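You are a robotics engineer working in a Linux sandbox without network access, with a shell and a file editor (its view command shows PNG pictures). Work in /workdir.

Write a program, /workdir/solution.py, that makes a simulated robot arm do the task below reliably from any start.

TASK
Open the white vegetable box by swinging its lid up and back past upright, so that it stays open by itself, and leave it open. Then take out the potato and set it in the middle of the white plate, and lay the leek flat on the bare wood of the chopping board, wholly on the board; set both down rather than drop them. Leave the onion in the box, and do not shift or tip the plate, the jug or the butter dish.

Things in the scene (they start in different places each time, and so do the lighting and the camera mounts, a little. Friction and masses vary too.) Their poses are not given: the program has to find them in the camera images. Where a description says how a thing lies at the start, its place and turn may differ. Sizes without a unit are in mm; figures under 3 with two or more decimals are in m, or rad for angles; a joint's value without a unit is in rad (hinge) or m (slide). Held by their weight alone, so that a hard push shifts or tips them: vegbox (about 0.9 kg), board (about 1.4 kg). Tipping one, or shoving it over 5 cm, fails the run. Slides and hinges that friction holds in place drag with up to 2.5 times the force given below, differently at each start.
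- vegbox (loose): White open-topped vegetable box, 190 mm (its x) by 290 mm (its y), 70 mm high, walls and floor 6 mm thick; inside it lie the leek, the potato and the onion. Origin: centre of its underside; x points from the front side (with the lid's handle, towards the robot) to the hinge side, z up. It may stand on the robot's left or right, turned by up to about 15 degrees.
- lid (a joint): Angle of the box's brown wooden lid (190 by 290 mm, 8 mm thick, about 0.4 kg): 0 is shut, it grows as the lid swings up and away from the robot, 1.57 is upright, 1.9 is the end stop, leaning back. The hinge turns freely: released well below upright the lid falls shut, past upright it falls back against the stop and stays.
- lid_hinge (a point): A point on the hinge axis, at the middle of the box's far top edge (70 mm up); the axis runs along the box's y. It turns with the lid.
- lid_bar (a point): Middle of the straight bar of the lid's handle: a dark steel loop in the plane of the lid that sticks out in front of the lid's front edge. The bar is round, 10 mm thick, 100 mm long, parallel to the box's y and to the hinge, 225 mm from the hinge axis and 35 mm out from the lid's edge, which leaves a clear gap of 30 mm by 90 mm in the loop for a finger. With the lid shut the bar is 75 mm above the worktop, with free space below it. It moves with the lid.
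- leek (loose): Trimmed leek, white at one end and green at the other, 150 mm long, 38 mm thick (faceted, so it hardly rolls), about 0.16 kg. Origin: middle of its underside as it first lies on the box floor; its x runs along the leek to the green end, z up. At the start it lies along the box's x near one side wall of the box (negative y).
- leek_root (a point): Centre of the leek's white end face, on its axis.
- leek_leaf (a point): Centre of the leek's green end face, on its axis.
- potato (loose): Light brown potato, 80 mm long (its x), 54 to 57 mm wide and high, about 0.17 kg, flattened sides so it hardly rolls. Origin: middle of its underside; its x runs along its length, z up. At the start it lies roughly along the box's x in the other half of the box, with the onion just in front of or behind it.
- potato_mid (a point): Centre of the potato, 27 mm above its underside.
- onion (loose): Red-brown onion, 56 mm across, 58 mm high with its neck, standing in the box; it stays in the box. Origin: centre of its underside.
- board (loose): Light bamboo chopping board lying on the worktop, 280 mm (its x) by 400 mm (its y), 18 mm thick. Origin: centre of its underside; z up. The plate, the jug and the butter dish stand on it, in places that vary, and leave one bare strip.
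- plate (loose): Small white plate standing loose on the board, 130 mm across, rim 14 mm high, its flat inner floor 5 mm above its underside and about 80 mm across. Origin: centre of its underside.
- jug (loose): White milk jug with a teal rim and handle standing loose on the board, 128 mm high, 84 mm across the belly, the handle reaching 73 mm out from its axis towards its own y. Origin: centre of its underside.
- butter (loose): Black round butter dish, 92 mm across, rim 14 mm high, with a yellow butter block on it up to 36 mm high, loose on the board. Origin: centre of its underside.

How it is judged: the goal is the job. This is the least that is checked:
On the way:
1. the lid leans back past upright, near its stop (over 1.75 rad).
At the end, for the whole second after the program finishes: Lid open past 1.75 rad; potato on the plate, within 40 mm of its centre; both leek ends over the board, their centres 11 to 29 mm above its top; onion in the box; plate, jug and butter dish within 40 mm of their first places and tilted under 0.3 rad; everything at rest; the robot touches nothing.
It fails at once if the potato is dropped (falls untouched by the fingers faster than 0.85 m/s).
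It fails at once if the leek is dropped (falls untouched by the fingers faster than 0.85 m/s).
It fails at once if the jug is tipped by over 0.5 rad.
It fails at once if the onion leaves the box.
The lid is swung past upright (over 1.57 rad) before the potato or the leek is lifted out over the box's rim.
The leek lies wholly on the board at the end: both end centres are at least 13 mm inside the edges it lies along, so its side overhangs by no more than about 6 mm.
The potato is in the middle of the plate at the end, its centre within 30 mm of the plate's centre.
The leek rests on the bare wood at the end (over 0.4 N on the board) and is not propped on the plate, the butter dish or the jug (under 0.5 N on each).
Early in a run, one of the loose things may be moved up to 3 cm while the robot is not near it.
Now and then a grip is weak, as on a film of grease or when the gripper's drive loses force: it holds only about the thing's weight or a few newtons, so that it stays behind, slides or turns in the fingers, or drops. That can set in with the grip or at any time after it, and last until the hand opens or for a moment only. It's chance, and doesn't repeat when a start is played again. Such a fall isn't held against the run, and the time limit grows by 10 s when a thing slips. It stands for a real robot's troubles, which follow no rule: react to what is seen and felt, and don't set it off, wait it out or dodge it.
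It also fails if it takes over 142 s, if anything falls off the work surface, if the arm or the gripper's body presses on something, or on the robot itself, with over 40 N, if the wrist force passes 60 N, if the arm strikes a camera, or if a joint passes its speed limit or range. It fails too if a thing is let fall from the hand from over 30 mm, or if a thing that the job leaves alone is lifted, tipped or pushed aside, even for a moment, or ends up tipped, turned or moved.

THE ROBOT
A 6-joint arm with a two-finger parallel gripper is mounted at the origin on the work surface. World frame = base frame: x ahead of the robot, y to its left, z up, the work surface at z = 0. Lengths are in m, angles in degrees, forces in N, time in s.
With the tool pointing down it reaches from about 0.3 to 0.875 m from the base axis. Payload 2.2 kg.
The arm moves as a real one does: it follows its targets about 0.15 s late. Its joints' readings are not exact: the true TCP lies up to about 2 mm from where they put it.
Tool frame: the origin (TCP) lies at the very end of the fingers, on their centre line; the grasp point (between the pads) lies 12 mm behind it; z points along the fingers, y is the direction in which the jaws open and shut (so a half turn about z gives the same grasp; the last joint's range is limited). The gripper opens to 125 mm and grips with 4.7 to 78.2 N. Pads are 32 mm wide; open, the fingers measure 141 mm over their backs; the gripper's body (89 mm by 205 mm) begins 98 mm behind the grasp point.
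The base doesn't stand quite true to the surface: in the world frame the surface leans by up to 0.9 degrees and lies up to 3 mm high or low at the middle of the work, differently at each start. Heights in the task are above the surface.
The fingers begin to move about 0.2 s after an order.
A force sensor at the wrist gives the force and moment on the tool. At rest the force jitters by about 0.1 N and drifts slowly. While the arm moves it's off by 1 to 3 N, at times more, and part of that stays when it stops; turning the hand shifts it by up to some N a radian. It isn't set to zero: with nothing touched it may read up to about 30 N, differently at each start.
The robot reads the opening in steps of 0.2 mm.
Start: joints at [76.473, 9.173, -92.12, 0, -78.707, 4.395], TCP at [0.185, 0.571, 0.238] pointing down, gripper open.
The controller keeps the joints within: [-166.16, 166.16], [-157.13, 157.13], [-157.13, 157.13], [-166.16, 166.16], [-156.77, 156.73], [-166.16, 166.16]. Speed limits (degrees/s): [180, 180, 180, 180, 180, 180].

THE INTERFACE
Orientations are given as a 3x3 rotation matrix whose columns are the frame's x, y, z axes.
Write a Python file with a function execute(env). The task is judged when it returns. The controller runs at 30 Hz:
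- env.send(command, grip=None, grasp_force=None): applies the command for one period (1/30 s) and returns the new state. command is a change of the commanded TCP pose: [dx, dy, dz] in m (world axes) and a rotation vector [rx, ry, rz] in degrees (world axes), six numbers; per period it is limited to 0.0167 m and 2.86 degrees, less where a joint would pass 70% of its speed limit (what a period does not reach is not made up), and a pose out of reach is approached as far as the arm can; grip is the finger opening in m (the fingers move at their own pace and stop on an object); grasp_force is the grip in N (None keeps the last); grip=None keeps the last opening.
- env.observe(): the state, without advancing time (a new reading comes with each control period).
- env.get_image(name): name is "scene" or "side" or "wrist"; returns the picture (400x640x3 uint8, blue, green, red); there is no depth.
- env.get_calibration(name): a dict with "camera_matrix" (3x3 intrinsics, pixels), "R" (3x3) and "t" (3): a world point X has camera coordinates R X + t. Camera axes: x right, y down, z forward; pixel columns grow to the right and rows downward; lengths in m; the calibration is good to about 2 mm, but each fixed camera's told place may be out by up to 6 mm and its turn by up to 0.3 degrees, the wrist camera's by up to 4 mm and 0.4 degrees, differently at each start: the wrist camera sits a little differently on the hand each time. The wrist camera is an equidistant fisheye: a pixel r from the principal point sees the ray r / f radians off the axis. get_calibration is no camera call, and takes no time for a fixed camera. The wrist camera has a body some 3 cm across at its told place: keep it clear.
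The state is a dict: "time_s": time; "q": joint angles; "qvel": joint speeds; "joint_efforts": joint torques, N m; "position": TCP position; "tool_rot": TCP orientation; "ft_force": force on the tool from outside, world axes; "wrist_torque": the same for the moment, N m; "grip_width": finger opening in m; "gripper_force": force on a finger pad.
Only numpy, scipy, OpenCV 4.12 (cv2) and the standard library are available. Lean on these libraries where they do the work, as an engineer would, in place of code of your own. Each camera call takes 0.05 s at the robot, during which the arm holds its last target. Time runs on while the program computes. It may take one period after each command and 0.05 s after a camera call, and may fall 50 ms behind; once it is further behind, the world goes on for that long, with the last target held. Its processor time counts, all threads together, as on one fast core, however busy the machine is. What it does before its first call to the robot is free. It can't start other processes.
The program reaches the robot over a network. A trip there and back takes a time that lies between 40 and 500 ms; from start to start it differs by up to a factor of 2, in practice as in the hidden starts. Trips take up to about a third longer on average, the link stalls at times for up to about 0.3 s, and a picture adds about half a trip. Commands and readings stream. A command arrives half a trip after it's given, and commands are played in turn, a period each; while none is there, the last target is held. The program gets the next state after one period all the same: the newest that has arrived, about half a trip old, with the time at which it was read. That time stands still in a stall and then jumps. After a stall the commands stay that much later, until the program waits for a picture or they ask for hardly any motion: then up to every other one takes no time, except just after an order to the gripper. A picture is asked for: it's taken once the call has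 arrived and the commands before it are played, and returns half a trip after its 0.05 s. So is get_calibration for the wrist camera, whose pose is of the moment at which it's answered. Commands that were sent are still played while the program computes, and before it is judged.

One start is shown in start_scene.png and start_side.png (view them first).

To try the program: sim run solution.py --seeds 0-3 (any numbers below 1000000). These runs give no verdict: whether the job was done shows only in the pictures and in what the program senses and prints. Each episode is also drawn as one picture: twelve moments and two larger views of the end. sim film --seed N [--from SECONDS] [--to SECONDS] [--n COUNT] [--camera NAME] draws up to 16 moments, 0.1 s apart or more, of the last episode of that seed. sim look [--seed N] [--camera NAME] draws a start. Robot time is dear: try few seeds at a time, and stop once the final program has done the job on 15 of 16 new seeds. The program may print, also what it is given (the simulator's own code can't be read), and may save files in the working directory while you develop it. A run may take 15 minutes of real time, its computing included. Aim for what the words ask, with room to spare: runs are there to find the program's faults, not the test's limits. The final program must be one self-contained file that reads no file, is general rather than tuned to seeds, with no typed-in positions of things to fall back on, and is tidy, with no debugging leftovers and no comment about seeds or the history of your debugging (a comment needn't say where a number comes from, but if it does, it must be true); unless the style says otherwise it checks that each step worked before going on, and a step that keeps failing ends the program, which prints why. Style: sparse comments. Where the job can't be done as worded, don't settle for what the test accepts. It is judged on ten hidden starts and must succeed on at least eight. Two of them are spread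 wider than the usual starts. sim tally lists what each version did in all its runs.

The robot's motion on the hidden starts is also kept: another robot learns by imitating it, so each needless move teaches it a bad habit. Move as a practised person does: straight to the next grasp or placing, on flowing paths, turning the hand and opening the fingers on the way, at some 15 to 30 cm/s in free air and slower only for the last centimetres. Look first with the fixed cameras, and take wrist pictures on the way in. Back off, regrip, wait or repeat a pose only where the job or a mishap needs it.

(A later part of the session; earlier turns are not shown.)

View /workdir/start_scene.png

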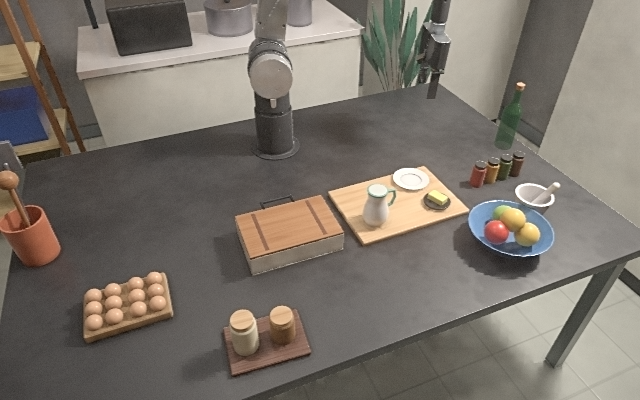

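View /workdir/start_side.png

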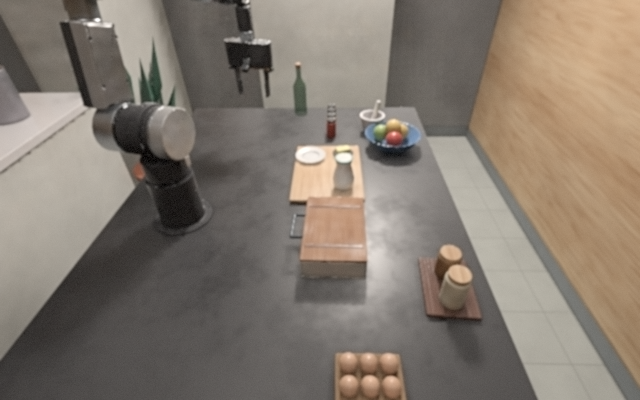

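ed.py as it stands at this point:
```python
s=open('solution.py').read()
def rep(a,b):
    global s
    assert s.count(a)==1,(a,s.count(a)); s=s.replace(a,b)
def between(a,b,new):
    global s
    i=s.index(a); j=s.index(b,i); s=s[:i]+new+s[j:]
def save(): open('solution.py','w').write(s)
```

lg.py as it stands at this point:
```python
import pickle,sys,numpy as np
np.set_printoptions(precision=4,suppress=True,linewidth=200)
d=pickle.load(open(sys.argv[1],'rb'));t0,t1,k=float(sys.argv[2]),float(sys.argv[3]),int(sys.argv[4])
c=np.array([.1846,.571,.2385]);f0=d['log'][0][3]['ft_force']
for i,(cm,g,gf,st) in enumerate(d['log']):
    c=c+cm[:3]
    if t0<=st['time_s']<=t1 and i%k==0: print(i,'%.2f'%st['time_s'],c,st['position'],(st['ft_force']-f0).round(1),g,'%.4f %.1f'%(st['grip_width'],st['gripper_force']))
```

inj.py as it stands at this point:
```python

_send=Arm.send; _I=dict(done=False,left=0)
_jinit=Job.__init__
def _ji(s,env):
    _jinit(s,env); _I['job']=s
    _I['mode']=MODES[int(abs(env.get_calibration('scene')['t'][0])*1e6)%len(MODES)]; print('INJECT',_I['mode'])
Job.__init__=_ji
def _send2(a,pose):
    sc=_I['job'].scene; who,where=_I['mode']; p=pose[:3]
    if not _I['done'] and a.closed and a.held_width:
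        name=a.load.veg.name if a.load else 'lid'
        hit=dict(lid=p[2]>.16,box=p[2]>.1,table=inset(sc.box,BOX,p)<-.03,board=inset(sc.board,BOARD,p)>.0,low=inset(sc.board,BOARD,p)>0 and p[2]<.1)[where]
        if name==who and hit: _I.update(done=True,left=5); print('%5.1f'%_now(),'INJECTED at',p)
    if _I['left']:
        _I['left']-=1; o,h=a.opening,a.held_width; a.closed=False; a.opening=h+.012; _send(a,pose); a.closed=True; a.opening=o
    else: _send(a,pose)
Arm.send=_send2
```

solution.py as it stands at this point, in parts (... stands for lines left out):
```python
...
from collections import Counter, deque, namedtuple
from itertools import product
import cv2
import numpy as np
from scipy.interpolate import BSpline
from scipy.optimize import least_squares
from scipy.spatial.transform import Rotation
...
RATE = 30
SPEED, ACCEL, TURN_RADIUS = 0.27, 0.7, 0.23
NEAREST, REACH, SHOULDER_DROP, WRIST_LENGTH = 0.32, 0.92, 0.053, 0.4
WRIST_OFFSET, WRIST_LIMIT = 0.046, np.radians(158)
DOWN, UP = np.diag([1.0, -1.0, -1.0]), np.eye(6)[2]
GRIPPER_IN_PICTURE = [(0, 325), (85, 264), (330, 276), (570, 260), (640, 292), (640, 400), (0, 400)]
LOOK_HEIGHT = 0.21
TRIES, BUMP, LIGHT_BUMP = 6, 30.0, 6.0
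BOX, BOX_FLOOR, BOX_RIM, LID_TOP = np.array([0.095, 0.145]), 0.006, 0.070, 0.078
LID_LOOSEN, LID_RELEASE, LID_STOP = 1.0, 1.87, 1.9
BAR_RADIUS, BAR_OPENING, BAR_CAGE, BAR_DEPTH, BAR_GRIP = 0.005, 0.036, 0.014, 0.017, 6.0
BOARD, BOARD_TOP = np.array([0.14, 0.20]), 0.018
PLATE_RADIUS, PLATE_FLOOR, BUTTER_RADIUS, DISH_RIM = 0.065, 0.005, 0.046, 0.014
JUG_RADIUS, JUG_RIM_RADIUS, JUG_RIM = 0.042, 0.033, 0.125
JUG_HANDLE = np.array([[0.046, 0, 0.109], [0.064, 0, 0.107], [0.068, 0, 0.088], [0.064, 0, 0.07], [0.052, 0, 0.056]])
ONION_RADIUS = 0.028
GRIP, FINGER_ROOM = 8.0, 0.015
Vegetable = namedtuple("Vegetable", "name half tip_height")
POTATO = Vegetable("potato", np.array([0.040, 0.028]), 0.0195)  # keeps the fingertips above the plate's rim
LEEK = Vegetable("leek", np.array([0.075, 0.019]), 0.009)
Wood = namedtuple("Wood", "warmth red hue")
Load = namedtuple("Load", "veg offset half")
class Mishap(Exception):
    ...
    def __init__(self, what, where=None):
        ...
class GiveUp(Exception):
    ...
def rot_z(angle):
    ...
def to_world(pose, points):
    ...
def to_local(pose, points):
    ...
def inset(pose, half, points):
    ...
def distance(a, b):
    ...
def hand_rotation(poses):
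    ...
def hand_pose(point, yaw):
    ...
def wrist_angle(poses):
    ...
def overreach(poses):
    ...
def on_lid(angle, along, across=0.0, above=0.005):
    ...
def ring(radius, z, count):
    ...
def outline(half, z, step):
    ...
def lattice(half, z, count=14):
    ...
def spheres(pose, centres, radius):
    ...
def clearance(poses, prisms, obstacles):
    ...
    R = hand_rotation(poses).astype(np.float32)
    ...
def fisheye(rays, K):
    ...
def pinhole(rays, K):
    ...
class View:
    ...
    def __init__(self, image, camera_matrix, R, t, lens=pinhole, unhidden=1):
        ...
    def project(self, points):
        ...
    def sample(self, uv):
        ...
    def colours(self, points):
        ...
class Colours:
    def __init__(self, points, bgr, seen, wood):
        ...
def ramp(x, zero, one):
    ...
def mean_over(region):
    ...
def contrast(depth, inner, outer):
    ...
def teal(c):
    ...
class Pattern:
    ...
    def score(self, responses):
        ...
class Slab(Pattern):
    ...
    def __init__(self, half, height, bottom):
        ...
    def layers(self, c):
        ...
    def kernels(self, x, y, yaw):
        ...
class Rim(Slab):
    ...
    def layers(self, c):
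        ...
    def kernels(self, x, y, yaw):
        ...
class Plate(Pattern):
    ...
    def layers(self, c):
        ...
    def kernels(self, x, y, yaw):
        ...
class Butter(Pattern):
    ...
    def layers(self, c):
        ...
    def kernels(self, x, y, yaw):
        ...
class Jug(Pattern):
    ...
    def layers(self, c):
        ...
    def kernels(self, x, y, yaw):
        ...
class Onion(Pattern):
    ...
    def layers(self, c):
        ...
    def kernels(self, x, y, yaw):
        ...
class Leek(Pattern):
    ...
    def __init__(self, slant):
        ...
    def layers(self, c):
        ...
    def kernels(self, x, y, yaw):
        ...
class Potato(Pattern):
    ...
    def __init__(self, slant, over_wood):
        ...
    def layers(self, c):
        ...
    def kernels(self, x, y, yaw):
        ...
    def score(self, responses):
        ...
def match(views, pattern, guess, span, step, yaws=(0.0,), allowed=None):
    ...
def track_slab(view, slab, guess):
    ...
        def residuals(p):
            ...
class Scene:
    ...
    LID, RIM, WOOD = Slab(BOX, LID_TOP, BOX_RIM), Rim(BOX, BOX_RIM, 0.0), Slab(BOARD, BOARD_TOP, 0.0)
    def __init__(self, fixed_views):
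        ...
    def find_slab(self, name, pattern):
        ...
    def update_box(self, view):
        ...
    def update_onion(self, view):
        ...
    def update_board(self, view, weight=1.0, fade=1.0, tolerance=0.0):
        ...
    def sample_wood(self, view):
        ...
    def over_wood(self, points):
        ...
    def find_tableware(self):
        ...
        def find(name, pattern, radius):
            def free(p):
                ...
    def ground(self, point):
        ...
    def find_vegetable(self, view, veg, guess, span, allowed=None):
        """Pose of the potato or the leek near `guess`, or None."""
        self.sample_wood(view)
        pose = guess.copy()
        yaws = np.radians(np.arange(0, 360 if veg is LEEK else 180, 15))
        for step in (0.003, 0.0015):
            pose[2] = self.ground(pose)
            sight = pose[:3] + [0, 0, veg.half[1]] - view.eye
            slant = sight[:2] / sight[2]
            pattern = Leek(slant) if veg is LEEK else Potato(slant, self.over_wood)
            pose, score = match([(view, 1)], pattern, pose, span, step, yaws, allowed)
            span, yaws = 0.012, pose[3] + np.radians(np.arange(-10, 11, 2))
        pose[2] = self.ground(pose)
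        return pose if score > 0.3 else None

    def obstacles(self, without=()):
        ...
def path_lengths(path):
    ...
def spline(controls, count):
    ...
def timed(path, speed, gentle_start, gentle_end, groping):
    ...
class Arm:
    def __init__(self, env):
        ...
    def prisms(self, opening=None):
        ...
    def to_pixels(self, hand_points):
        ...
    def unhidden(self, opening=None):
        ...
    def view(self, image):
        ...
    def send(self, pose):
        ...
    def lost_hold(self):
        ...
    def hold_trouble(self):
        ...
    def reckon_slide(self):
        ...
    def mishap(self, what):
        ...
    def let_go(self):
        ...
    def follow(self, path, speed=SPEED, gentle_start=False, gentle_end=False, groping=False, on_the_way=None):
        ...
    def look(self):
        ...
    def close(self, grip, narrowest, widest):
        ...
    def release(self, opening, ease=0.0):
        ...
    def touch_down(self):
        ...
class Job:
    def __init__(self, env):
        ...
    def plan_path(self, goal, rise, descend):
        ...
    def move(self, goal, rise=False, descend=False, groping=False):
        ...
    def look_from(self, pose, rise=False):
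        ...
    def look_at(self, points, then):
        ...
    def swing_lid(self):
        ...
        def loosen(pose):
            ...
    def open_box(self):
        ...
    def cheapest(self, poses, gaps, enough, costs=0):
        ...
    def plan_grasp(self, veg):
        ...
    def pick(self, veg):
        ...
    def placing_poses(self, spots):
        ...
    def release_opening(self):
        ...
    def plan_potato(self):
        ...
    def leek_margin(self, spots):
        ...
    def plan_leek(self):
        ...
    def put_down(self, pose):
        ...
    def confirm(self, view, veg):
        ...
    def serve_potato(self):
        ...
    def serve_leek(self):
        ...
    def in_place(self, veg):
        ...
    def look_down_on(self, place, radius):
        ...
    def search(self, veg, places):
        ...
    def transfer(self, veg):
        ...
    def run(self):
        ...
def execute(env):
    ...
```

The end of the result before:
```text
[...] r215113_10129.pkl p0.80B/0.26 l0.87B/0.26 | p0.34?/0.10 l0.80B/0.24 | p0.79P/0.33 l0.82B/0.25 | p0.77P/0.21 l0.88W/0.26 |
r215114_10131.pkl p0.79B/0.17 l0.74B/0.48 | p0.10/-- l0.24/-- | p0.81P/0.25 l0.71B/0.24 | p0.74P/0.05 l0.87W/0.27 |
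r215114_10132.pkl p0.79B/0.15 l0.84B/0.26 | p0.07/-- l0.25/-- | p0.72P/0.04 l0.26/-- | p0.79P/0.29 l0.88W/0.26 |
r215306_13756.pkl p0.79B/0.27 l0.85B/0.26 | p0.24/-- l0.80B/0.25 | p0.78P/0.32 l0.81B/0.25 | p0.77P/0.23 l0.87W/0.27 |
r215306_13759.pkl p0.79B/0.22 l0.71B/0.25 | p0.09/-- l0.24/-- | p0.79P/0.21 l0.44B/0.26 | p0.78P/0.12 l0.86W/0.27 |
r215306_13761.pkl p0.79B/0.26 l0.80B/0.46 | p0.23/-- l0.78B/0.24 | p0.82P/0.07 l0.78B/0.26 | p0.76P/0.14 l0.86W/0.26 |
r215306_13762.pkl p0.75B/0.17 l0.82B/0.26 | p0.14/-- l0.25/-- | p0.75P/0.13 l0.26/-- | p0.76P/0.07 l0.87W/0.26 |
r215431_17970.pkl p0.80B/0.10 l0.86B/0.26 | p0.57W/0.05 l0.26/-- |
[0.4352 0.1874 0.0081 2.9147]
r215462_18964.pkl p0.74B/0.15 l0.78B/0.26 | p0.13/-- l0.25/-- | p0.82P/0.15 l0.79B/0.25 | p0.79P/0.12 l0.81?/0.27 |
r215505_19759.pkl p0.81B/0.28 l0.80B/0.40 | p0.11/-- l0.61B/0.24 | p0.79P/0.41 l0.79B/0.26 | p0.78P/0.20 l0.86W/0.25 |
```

```bash
cd /workdir; python3 - <<'E'
from ed import *
rep('''        pose = guess.copy()
''','''        pose, least_score = guess.copy(), (0.55 if veg is LEEK else 0.43) if span > 0.15 else 0.35
''')
rep('score > 0.3 else None','score > least_score else None')
rep('''Pose of the potato or the leek near `guess`, or None.''','''Pose of the potato or the leek near `guess`, or None; a wide search needs a better match.''')
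save()
E
sed -i "s/left=5/left=11 if name=='lid' else 5/; s/a.opening=h+.012/a.opening=h+.02/" inj.py
cat > runinj.sh <<'E'
(cat solution.py rec.py; echo "MODES=$1"; cat inj.py) > dev_$3.py; sim run dev_$3.py --seeds $2 | sed 's/array//g;s/np.float64//g' > last_$3.txt
grep -v -e plan_potato -e "\['Slab" last_$3.txt
E
sh runinj.sh "[('potato','board')]" 11 a; sh runinj.sh "[('leek','table')]" 12 b; sh runinj.sh "[('lid','lid')]" 13 c
```

```text
seed 11: ran (58.26 s, 0.47 s of it while the program computed)
  peaks (forces smoothed over 0.04 s; joint_speed as a share of its limit): {'wrist_N': 12.53, 'joint_speed': 0.51}
  printed:
    FILE /workdir/runs/r215700_21941.pkl
    INJECT ('potato', 'board')
      6.3 update_box (([ 0.4604, -0.3328, -0.002 , -0.232 ]), 0.0, 'Slab 0.54')
      8.6 close (0.0098, ([ 0.1,  1.7, -0.4]), ([ 0.3339, -0.3029,  0.056 ,  1.3388,  0.    ,  0.    ]))
     14.8 update_box (([ 0.4602, -0.3325, -0.0052, -0.2368]), 1.9, 'Rim 0.51')
     14.8 find_vegetable ('potato', ([ 0.4347, -0.259 ,  0.0008,  2.9496]), 'd_guess 0.0778', 'Potato 0.81')
     14.8 find_vegetable ('leek', ([ 0.4437, -0.409 ,  0.0008,  6.0563]), 'd_guess 0.0783', 'Leek 0.86')
     17.3 close (0.054, ([-2.3, -0. ,  1.1]), ([ 0.4347, -0.259 ,  0.0203, -0.192 ,  0.    ,  0.    ]))
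     18.9 INJECTED at [0.4092 0.0136 0.1842]
    potato: it slipped out of the fingers
     21.7 find_vegetable ('potato', None, 'd_guess -1.0000', 'Potato 0.34')
     24.5 find_vegetable ('potato', None, 'd_guess -1.0000', 'Potato 0.14')
     27.4 find_vegetable ('potato', ([ 0.2993, -0.0125, -0.0026,  1.3788]), 'd_guess 0.1444', 'Potato 0.88')
     27.4 update_board (([ 0.4868,  0.2156, -0.0103, -0.0796]), ([ 0.067, -0.105, -0.079,  0.082,  0.067,  0.108]), 100)
     27.4 find_vegetable ('potato', ([ 0.2993, -0.0125, -0.0077,  1.3788]), 'd_guess 0.0000', 'Potato 0.86')
     34.0 close (0.0542, ([1. , 0.1, 0.7]), ([ 0.2993, -0.0125,  0.0118, -1.7628,  0.    ,  0.    ]))
     37.1 update_board (([ 0.4887,  0.2264, -0.0061, -0.0769]), ([ 0.066, -0.113, -0.079,  0.072,  0.065,  0.099]), 100)
     40.5 touch_down ((0.002), ([-0.7, -0.1,  2.3]), ([0.4161, 0.305 , 0.0346]), ([ 0.4157,  0.3044,  0.0326, -1.7995, -0.0006, -0.0007]))
     43.9 update_board (([ 0.4887,  0.2264, -0.0061, -0.0769]), ([ 0.066, -0.113, -0.081,  0.071,  0.065,  0.099]), 100)
     44.0 find_vegetable ('potato', ([0.4127, 0.3059, 0.0169, 1.309 ]), 'd_guess 0.0034', 'Potato 0.76')
     44.1 find_vegetable ('leek', ([ 0.4497, -0.415 ,  0.0008,  6.0912]), 'd_guess 0.0085', 'Leek 0.72')
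     47.6 close (0.038, ([0.2, 0.6, 1.6]), ([ 0.4437, -0.409 ,  0.0098, -0.2269,  0.    ,  0.    ]))
     47.6 plan_leek (([-0.0521, -0.158 ,  0.027 ]), ([ 0.4246,  0.0729,  0.0209, -0.2087,  0.    ,  0.    ]), 'gap 0.0095 edge 0.0110')
     52.9 touch_down ((0.0014), ([-0.6, -0.8,  4.1]), ([0.4249, 0.0727, 0.0191]), ([ 0.4246,  0.0729,  0.0177, -0.2087,  0.    ,  0.    ]))
     55.4 find_vegetable ('leek', ([0.4261, 0.0699, 0.0119, 6.0563]), 'd_guess 0.0034', 'Leek 0.88')
    done: lid open, potato on the plate, leek on the board
seed 11 drawn, picture: /workdir/pics/film_38_11.png
1 run
seed 12: ran (48.67 s, 0.5 s of it while the program computed)
  peaks (forces smoothed over 0.04 s; joint_speed as a share of its limit): {'wrist_N': 13.79, 'joint_speed': 0.43}
  printed:
    FILE /workdir/runs/r215774_23535.pkl
    INJECT ('leek', 'table')
      4.9 update_box (([ 0.5598,  0.1899,  0.0017, -0.157 ]), 0.0, 'Slab 0.56')
      7.2 close (0.0098, ([-5.9,  1. ,  5. ]), ([0.4314, 0.2102, 0.0597, 1.4138, 0.    , 0.    ]))
     13.5 update_box (([ 0.565 ,  0.1867, -0.0001, -0.1624]), 1.9, 'Rim 0.42')
     13.6 find_vegetable ('potato', ([0.6145, 0.2287, 0.0059, 2.9496]), 'd_guess 0.0649', 'Potato 0.73')
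     13.6 find_vegetable ('leek', ([0.5575, 0.1012, 0.0059, 6.0563]), 'd_guess 0.0858', 'Leek 0.78')
     16.1 close (0.0544, ([-0.5, -0.4,  1.3]), ([ 0.6145,  0.2287,  0.0254, -0.192 , -0.06  ,  0.    ]))
     20.0 update_board (([ 0.4803, -0.2693,  0.0019, -0.0786]), ([ 0.07 , -0.103,  0.066,  0.113, -0.069,  0.118]), 85)
     23.3 touch_down ((0.0016), ([-1.9,  0.3,  3.8]), ([ 0.5553, -0.1629,  0.0436]), ([ 0.5553, -0.1623,  0.042 , -0.1984, -0.059 , -0.0013]))
     26.1 update_board (([ 0.4803, -0.2693,  0.0019, -0.0786]), ([ 0.068, -0.105,  0.066,  0.113, -0.069,  0.118]), 85)
     26.1 find_vegetable ('potato', ([ 0.5553, -0.1638,  0.0249,  2.9496]), 'd_guess 0.0015', 'Potato 0.83')
     26.1 find_vegetable ('leek', ([0.559 , 0.1042, 0.0059, 6.0912]), 'd_guess 0.0034', 'Leek 0.78')
     28.8 close (0.038, ([ 0.8, -0.5,  0.9]), ([ 0.5575,  0.1012,  0.0149, -0.2269,  0.    ,  0.    ]))
     28.8 plan_leek (([-0.0364,  0.007 ,  0.027 ]), ([ 0.4445, -0.2595,  0.0289, -0.2104,  0.    ,  0.    ]), 'gap 0.0259 edge 0.0267')
     29.9 INJECTED at [0.5287 0.0092 0.149 ]
    leek: it slipped out of the fingers
     33.7 find_vegetable ('leek', ([ 0.5253,  0.0079,  0.0009, -0.0349]), 'd_guess 0.1263', 'Leek 0.61')
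     33.7 update_box (([ 0.5677,  0.1877,  0.0028, -0.1562]), 1.9, 'Rim 0.52')
     33.8 find_vegetable ('potato', ([ 0.5568, -0.1623,  0.0249,  2.9147]), 'd_guess 0.0021', 'Potato 0.79')
     33.8 find_vegetable ('leek', ([ 0.5253,  0.0079,  0.0024, -0.0349]), 'd_guess 0.0000', 'Leek 0.62')
     39.8 close (0.0382, ([ 0.1,  0.2, -0.5]), ([ 0.5253,  0.0079,  0.0114, -0.0349, -0.06  ,  0.    ]))
     39.8 plan_leek (([-0.0314,  0.01  ,  0.027 ]), ([ 0.4497, -0.2569,  0.0289, -0.2104, -0.06  ,  0.    ]), 'gap 0.0255 edge 0.0317')
     43.2 touch_down ((0.0028), ([-1.9,  1.1,  5.8]), ([ 0.4508, -0.2568,  0.0308]), ([ 0.4497, -0.2569,  0.028 , -0.2104, -0.06  ,  0.    ]))
     45.7 find_vegetable ('leek', ([ 0.4482, -0.2554,  0.0199,  6.0912]), 'd_guess 0.0021', 'Leek 0.88')
    done: lid open, potato on the plate, leek on the board
seed 12 drawn, picture: /workdir/pics/film_39_12.png
1 run
seed 13: ran (47.95 s, 0.56 s of it while the program computed)
  peaks (forces smoothed over 0.04 s; joint_speed as a share of its limit): {'wrist_N': 39.23, 'joint_speed': 0.44}
  printed:
    FILE /workdir/runs/r215838_24426.pkl
    INJECT ('lid', 'lid')
      4.2 update_box (([ 0.5851,  0.2238,  0.0007, -0.1208]), 0.0, 'Slab 0.51')
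      6.2 close (0.0098, ([1.4, 0.3, 1.2]), ([0.4561, 0.2394, 0.0587, 1.45  , 0.    , 0.    ]))
      7.0 INJECTED at [0.4844 0.236  0.1653]
    lid: the hand met something
     12.1 update_box (([ 0.6495,  0.2163, -0.0027, -0.1251]), 0.0, 'Slab 0.33')
     14.3 close (0.0095, ([ 1.4,  1.2, -2. ]), ([0.5206, 0.2325, 0.0553, 1.4457, 0.    , 0.    ]))
     20.4 update_box (([ 0.6392,  0.2139, -0.0001, -0.1294]), 1.9, 'Rim 0.45')
     20.5 find_vegetable ('potato', ([0.6902, 0.2739, 0.0059, 3.0194]), 'd_guess 0.0787', 'Potato 0.81')
     20.6 find_vegetable ('leek', ([0.6392, 0.1329, 0.0059, 6.0912]), 'd_guess 0.0810', 'Leek 0.82')
     23.0 close (0.054, ([-0.3,  1.8,  1.9]), ([ 0.6902,  0.2739,  0.0254, -0.1222, -0.06  ,  0.    ]))
     26.6 update_board (([ 0.5635, -0.1716, -0.0022, -0.1005]), ([ 0.069, -0.104,  0.061,  0.07 , -0.069,  0.111]), 100)
     29.1 touch_down ((0.0015), ([0.6, 0.2, 1.6]), ([ 0.6322, -0.1097,  0.0405]), ([ 0.6315, -0.1086,  0.039 , -0.7968, -0.0589,  0.0001]))
     31.6 update_board (([ 0.5635, -0.1716, -0.0022, -0.1005]), ([ 0.068, -0.104,  0.061,  0.07 , -0.069,  0.109]), 100)
     31.6 find_vegetable ('potato', ([ 0.6315, -0.1131,  0.0208,  2.3562]), 'd_guess 0.0045', 'Potato 0.83')
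     31.7 find_vegetable ('leek', ([0.6392, 0.1329, 0.0059, 6.1261]), 'd_guess 0.0000', 'Leek 0.80')
     34.3 close (0.038, ([ 1.1, -0.2,  0.8]), ([ 0.6392,  0.1329,  0.0149, -0.192 ,  0.    ,  0.    ]))
     34.3 plan_leek (([-0.0943, -0.034 ,  0.027 ]), ([ 0.4663, -0.1959,  0.0248, -1.6713,  0.    ,  0.    ]), 'gap 0.0224 edge 0.0267')
    leek: it slipped out of the fingers
     37.0 find_vegetable ('leek', ([0.6371, 0.1296, 0.0059, 6.0912]), 'd_guess 0.0323', 'Leek 0.80')
     37.1 update_box (([ 0.6401,  0.2131,  0.001 , -0.1242]), 1.9, 'Rim 0.48')
     37.1 find_vegetable ('leek', ([0.6371, 0.1296, 0.007 , 6.0912]), 'd_guess 0.0000', 'Leek 0.80')
     39.3 close (0.038, ([2. , 0.2, 2.1]), ([ 0.6371,  0.1296,  0.016 , -0.192 ,  0.    ,  0.    ]))
     39.3 plan_leek (([-0.0943, -0.034 ,  0.027 ]), ([ 0.4663, -0.1959,  0.0248, -1.6713,  0.    ,  0.    ]), 'gap 0.0224 edge 0.0267')
     43.2 touch_down ((0.0037), ([-0.4,  3.6, 15. ]), ([ 0.468 , -0.1961,  0.0282]), ([ 0.4663, -0.1959,  0.0245, -1.6713,  0.    ,  0.    ]))
     45.4 find_vegetable ('leek', ([ 0.4648, -0.1929,  0.0158,  4.6077]), 'd_guess 0.0034', 'Leek 0.86')
    done: lid open, potato on the plate, leek on the board
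seed 13 drawn, picture: /workdir/pics/film_40_13.png
1 run
```

```bash
cd /workdir; sim film --seed 13 --from 7.2 --to 10.2 --n 16 --camera side; python3 lg.py runs/r215838_24426.pkl 6.7 10.2 2 | cut -c1-120
```

```text
picture: /workdir/pics/part_4_13.png
146 6.72 [0.465 0.238 0.116] [0.4564 0.2393 0.0589] [-1.   0.1  1.8] 0.0 0.0098 6.0
148 6.78 [0.4689 0.2376 0.1287] [0.4564 0.2393 0.0589] [-0.8  0.2  1.7] 0.0 0.0098 6.0
150 6.78 [0.4735 0.237  0.1412] [0.4564 0.2393 0.0589] [-0.8  0.4  1.6] 0.0 0.0098 6.0
152 6.92 [0.4788 0.2364 0.1534] [0.455  0.2377 0.0627] [ 0.3 -0.1 -4.4] 0.0 0.0098 6.0
154 6.99 [0.4848 0.2356 0.1653] [0.4551 0.2375 0.0699] [ 1.1 -1.6 -4.2] 0.02985 0.0098 6.0
156 7.09 [0.4915 0.2348 0.1768] [0.457  0.2376 0.0856] [-3.2 -2.5 -1.9] 0.02985 0.0098 6.0
158 7.16 [0.4988 0.2339 0.1879] [0.4603 0.239  0.0939] [-0.3  0.8 -1.6] 0.02985 0.0098 6.0
160 7.24 [0.5068 0.233  0.1985] [0.4619 0.2384 0.1029] [-0.2  0.9 -3.4] 0.02985 0.0098 6.0
162 7.31 [0.5153 0.2319 0.2087] [0.4644 0.2378 0.1141] [-0.3 -0.8 -2.5] 0.02985 0.0098 6.0
164 7.38 [0.5244 0.2308 0.2184] [0.4681 0.2373 0.1263] [-0.8 -2.5 -1.4] 0.02985 0.0098 6.0
166 7.41 [0.5341 0.2297 0.2275] [0.4701 0.237  0.1324] [-1.5 -1.7 -1.8] 0.0 0.0098 6.0
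168 7.47 [0.5442 0.2284 0.236 ] [0.4749 0.2364 0.1447] [-1.3 -1.6 -0.7] 0.0 0.0098 6.0
170 7.51 [0.5549 0.2271 0.244 ] [0.4775 0.236  0.1507] [-1.3 -1.4 -0.9] 0.0 0.0098 6.0
172 7.58 [0.5659 0.2258 0.2513] [0.4834 0.2353 0.1627] [-1.6 -2.3 -2.9] 0.014 0.0098 6.0
174 7.67 [0.5774 0.2244 0.2579] [0.4929 0.2346 0.1795] [-1.2 -0.6 -0.4] 0.014 0.0158 0.9
176 7.73 [0.5892 0.223  0.2639] [0.5001 0.2339 0.1906] [-1.1  0.2 -1.1] 0.014 0.0262 0.8
178 7.84 [0.6014 0.2215 0.2691] [0.5128 0.2321 0.2073] [-2.3  0.5  0.4] 0.014 0.0295 1.5
180 7.87 [0.6139 0.22   0.2734] [0.5158 0.2318 0.2111] [-3.7  1.6  0.5] 0.014 0.0297 1.6
182 7.93 [0.6266 0.2184 0.277 ] [0.525  0.2306 0.2207] [-2.3 -0.5  1.2] 0.014 0.0297 1.5
184 8.03 [0.6396 0.2168 0.2798] [0.5376 0.2289 0.233 ] [-6.2  0.3  3.5] 0.014 0.0254 2.8
186 8.08 [0.6527 0.2153 0.2818] [0.5464 0.2278 0.2404] [-6.2 -0.8  2.4] 0.014 0.0128 2.3
188 8.16 [0.6658 0.2137 0.283 ] [0.5617 0.2265 0.2485] [ 1.5 -0.  -1.4] 0.014 0.0093 5.7
190 8.22 [0.679  0.2121 0.2835] [0.5712 0.2252 0.2553] [-4.1  0.4  1.6] 0.014 0.0095 1.6
192 8.30 [0.6923 0.2105 0.2831] [0.5842 0.2235 0.2628] [-4.5  1.5  3.1] 0.014 0.0130 2.6
194 8.37 [0.7053 0.2089 0.282 ] [0.596  0.222  0.2689] [-5.5  0.8  4.9] 0.014 0.0138 2.9
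196 8.43 [0.7171 0.2074 0.2804] [0.6085 0.2205 0.2739] [-3.4  0.8  6.8] 0.014 0.0140 3.1
198 8.50 [0.7264 0.2063 0.2786] [0.6213 0.219  0.278 ] [-5.4  0.7  6.9] 0.014 0.0140 3.5
200 8.54 [0.7335 0.2055 0.277 ] [0.6293 0.218  0.2802] [-4.6  0.8  7.8] 0.014 0.0140 3.8
202 8.61 [0.7388 0.2048 0.2756] [0.6423 0.2165 0.2832] [-5.   0.5 10.9] 0.014 0.0140 4.6
204 8.71 [0.7429 0.2043 0.2744] [0.6621 0.2141 0.287 ] [-6.5 -0.2 16.2] 0.014 0.0140 6.5
206 8.77 [0.7459 0.2039 0.2735] [0.6738 0.2128 0.2889] [-6.6 -0.3 20.8] 0.014 0.0140 8.0
208 8.84 [0.7477 0.2037 0.273 ] [0.6891 0.2111 0.2912] [-8.1 -0.5 28.8] 0.014 0.0140 10.7
210 8.90 [0.749  0.2036 0.2725] [0.7013 0.2097 0.2932] [-9.  -0.4 37.7] 0.014 0.0142 13.3
212 8.95 [0.7477 0.2037 0.273 ] [0.7121 0.2083 0.2951] [-9.  -0.3 40.3] 0.014 0.0140 13.7
214 9.04 [0.7459 0.2039 0.2735] [0.726  0.2063 0.2825] [ 3.3 -1.1 -2.3] 0.014 0.0140 0.0
216 9.09 [0.7429 0.2043 0.2744] [0.7284 0.2045 0.2739] [-0.9 -2.1 -4.6] 0.014 0.0140 0.0
218 9.16 [0.7388 0.2048 0.2756] [0.7344 0.2035 0.2717] [ 0.2 -1.7 -0.9] 0.014 0.0140 0.1
220 9.22 [0.7335 0.2055 0.277 ] [0.7404 0.2034 0.2727] [ 0.8 -0.6  0.4] 0.014 0.0140 0.0
222 9.31 [0.7264 0.2063 0.2786] [0.7449 0.2032 0.2731] [-0.1 -0.8 -0.1] 0.014 0.0140 0.0
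224 9.38 [0.7171 0.2074 0.2804] [0.7469 0.2034 0.2729] [-0.1 -0.7 -0.3] 0.014 0.0140 0.0
226 9.43 [0.7053 0.2089 0.282 ] [0.7476 0.2033 0.2726] [ 0.3 -0.9 -0.4] 0.014 0.0140 0.0
228 9.50 [0.6923 0.2105 0.2831] [0.7475 0.2035 0.2727] [ 0.4 -1.1 -0.7] 0.014 0.0140 0.0
230 9.56 [0.679  0.2121 0.2835] [0.7466 0.2035 0.2734] [ 0.8 -0.  -0.5] 0.014 0.0140 0.2
232 9.62 [0.6724 0.2129 0.2834] [0.7439 0.2026 0.2743] [ 0.8 -0.5  0.1] 0.036 0.0140 0.1
234 9.71 [0.6724 0.2129 0.2843] [0.7391 0.2029 0.2757] [ 1.3 -1.3  0.2] 0.036 0.0140 0.1
236 9.76 [0.6724 0.2129 0.2873] [0.7352 0.2037 0.2767] [ 0.8 -0.4  0.4] 0.036 0.0140 0.1
238 9.82 [0.6723 0.2129 0.2935] [0.7286 0.2048 0.2783] [ 0.3 -0.1  0.2] 0.036 0.0140 0.1
240 9.90 [0.6718 0.2129 0.3023] [0.7189 0.2061 0.2803] [ 0.8 -0.8 -0.5] 0.036 0.0140 0.1
242 9.97 [0.6698 0.2132 0.3107] [0.7081 0.2076 0.2822] [ 1.  -1.1  0.3] 0.036 0.0140 0.0
244 10.03 [0.6655 0.2137 0.3155] [0.696  0.2093 0.284 ] [-0.2  0.   0.7] 0.036 0.0140 0.0
246 10.07 [0.6582 0.2146 0.3163] [0.688  0.2104 0.2849] [-1.  -0.3  0.5] 0.036 0.0140 0.0
248 10.16 [0.648  0.2158 0.3138] [0.6761 0.213  0.2869] [-1.8  0.3 -0.8] 0.036 0.0140 0.2
```

View /workdir/pics/part_4_13.png

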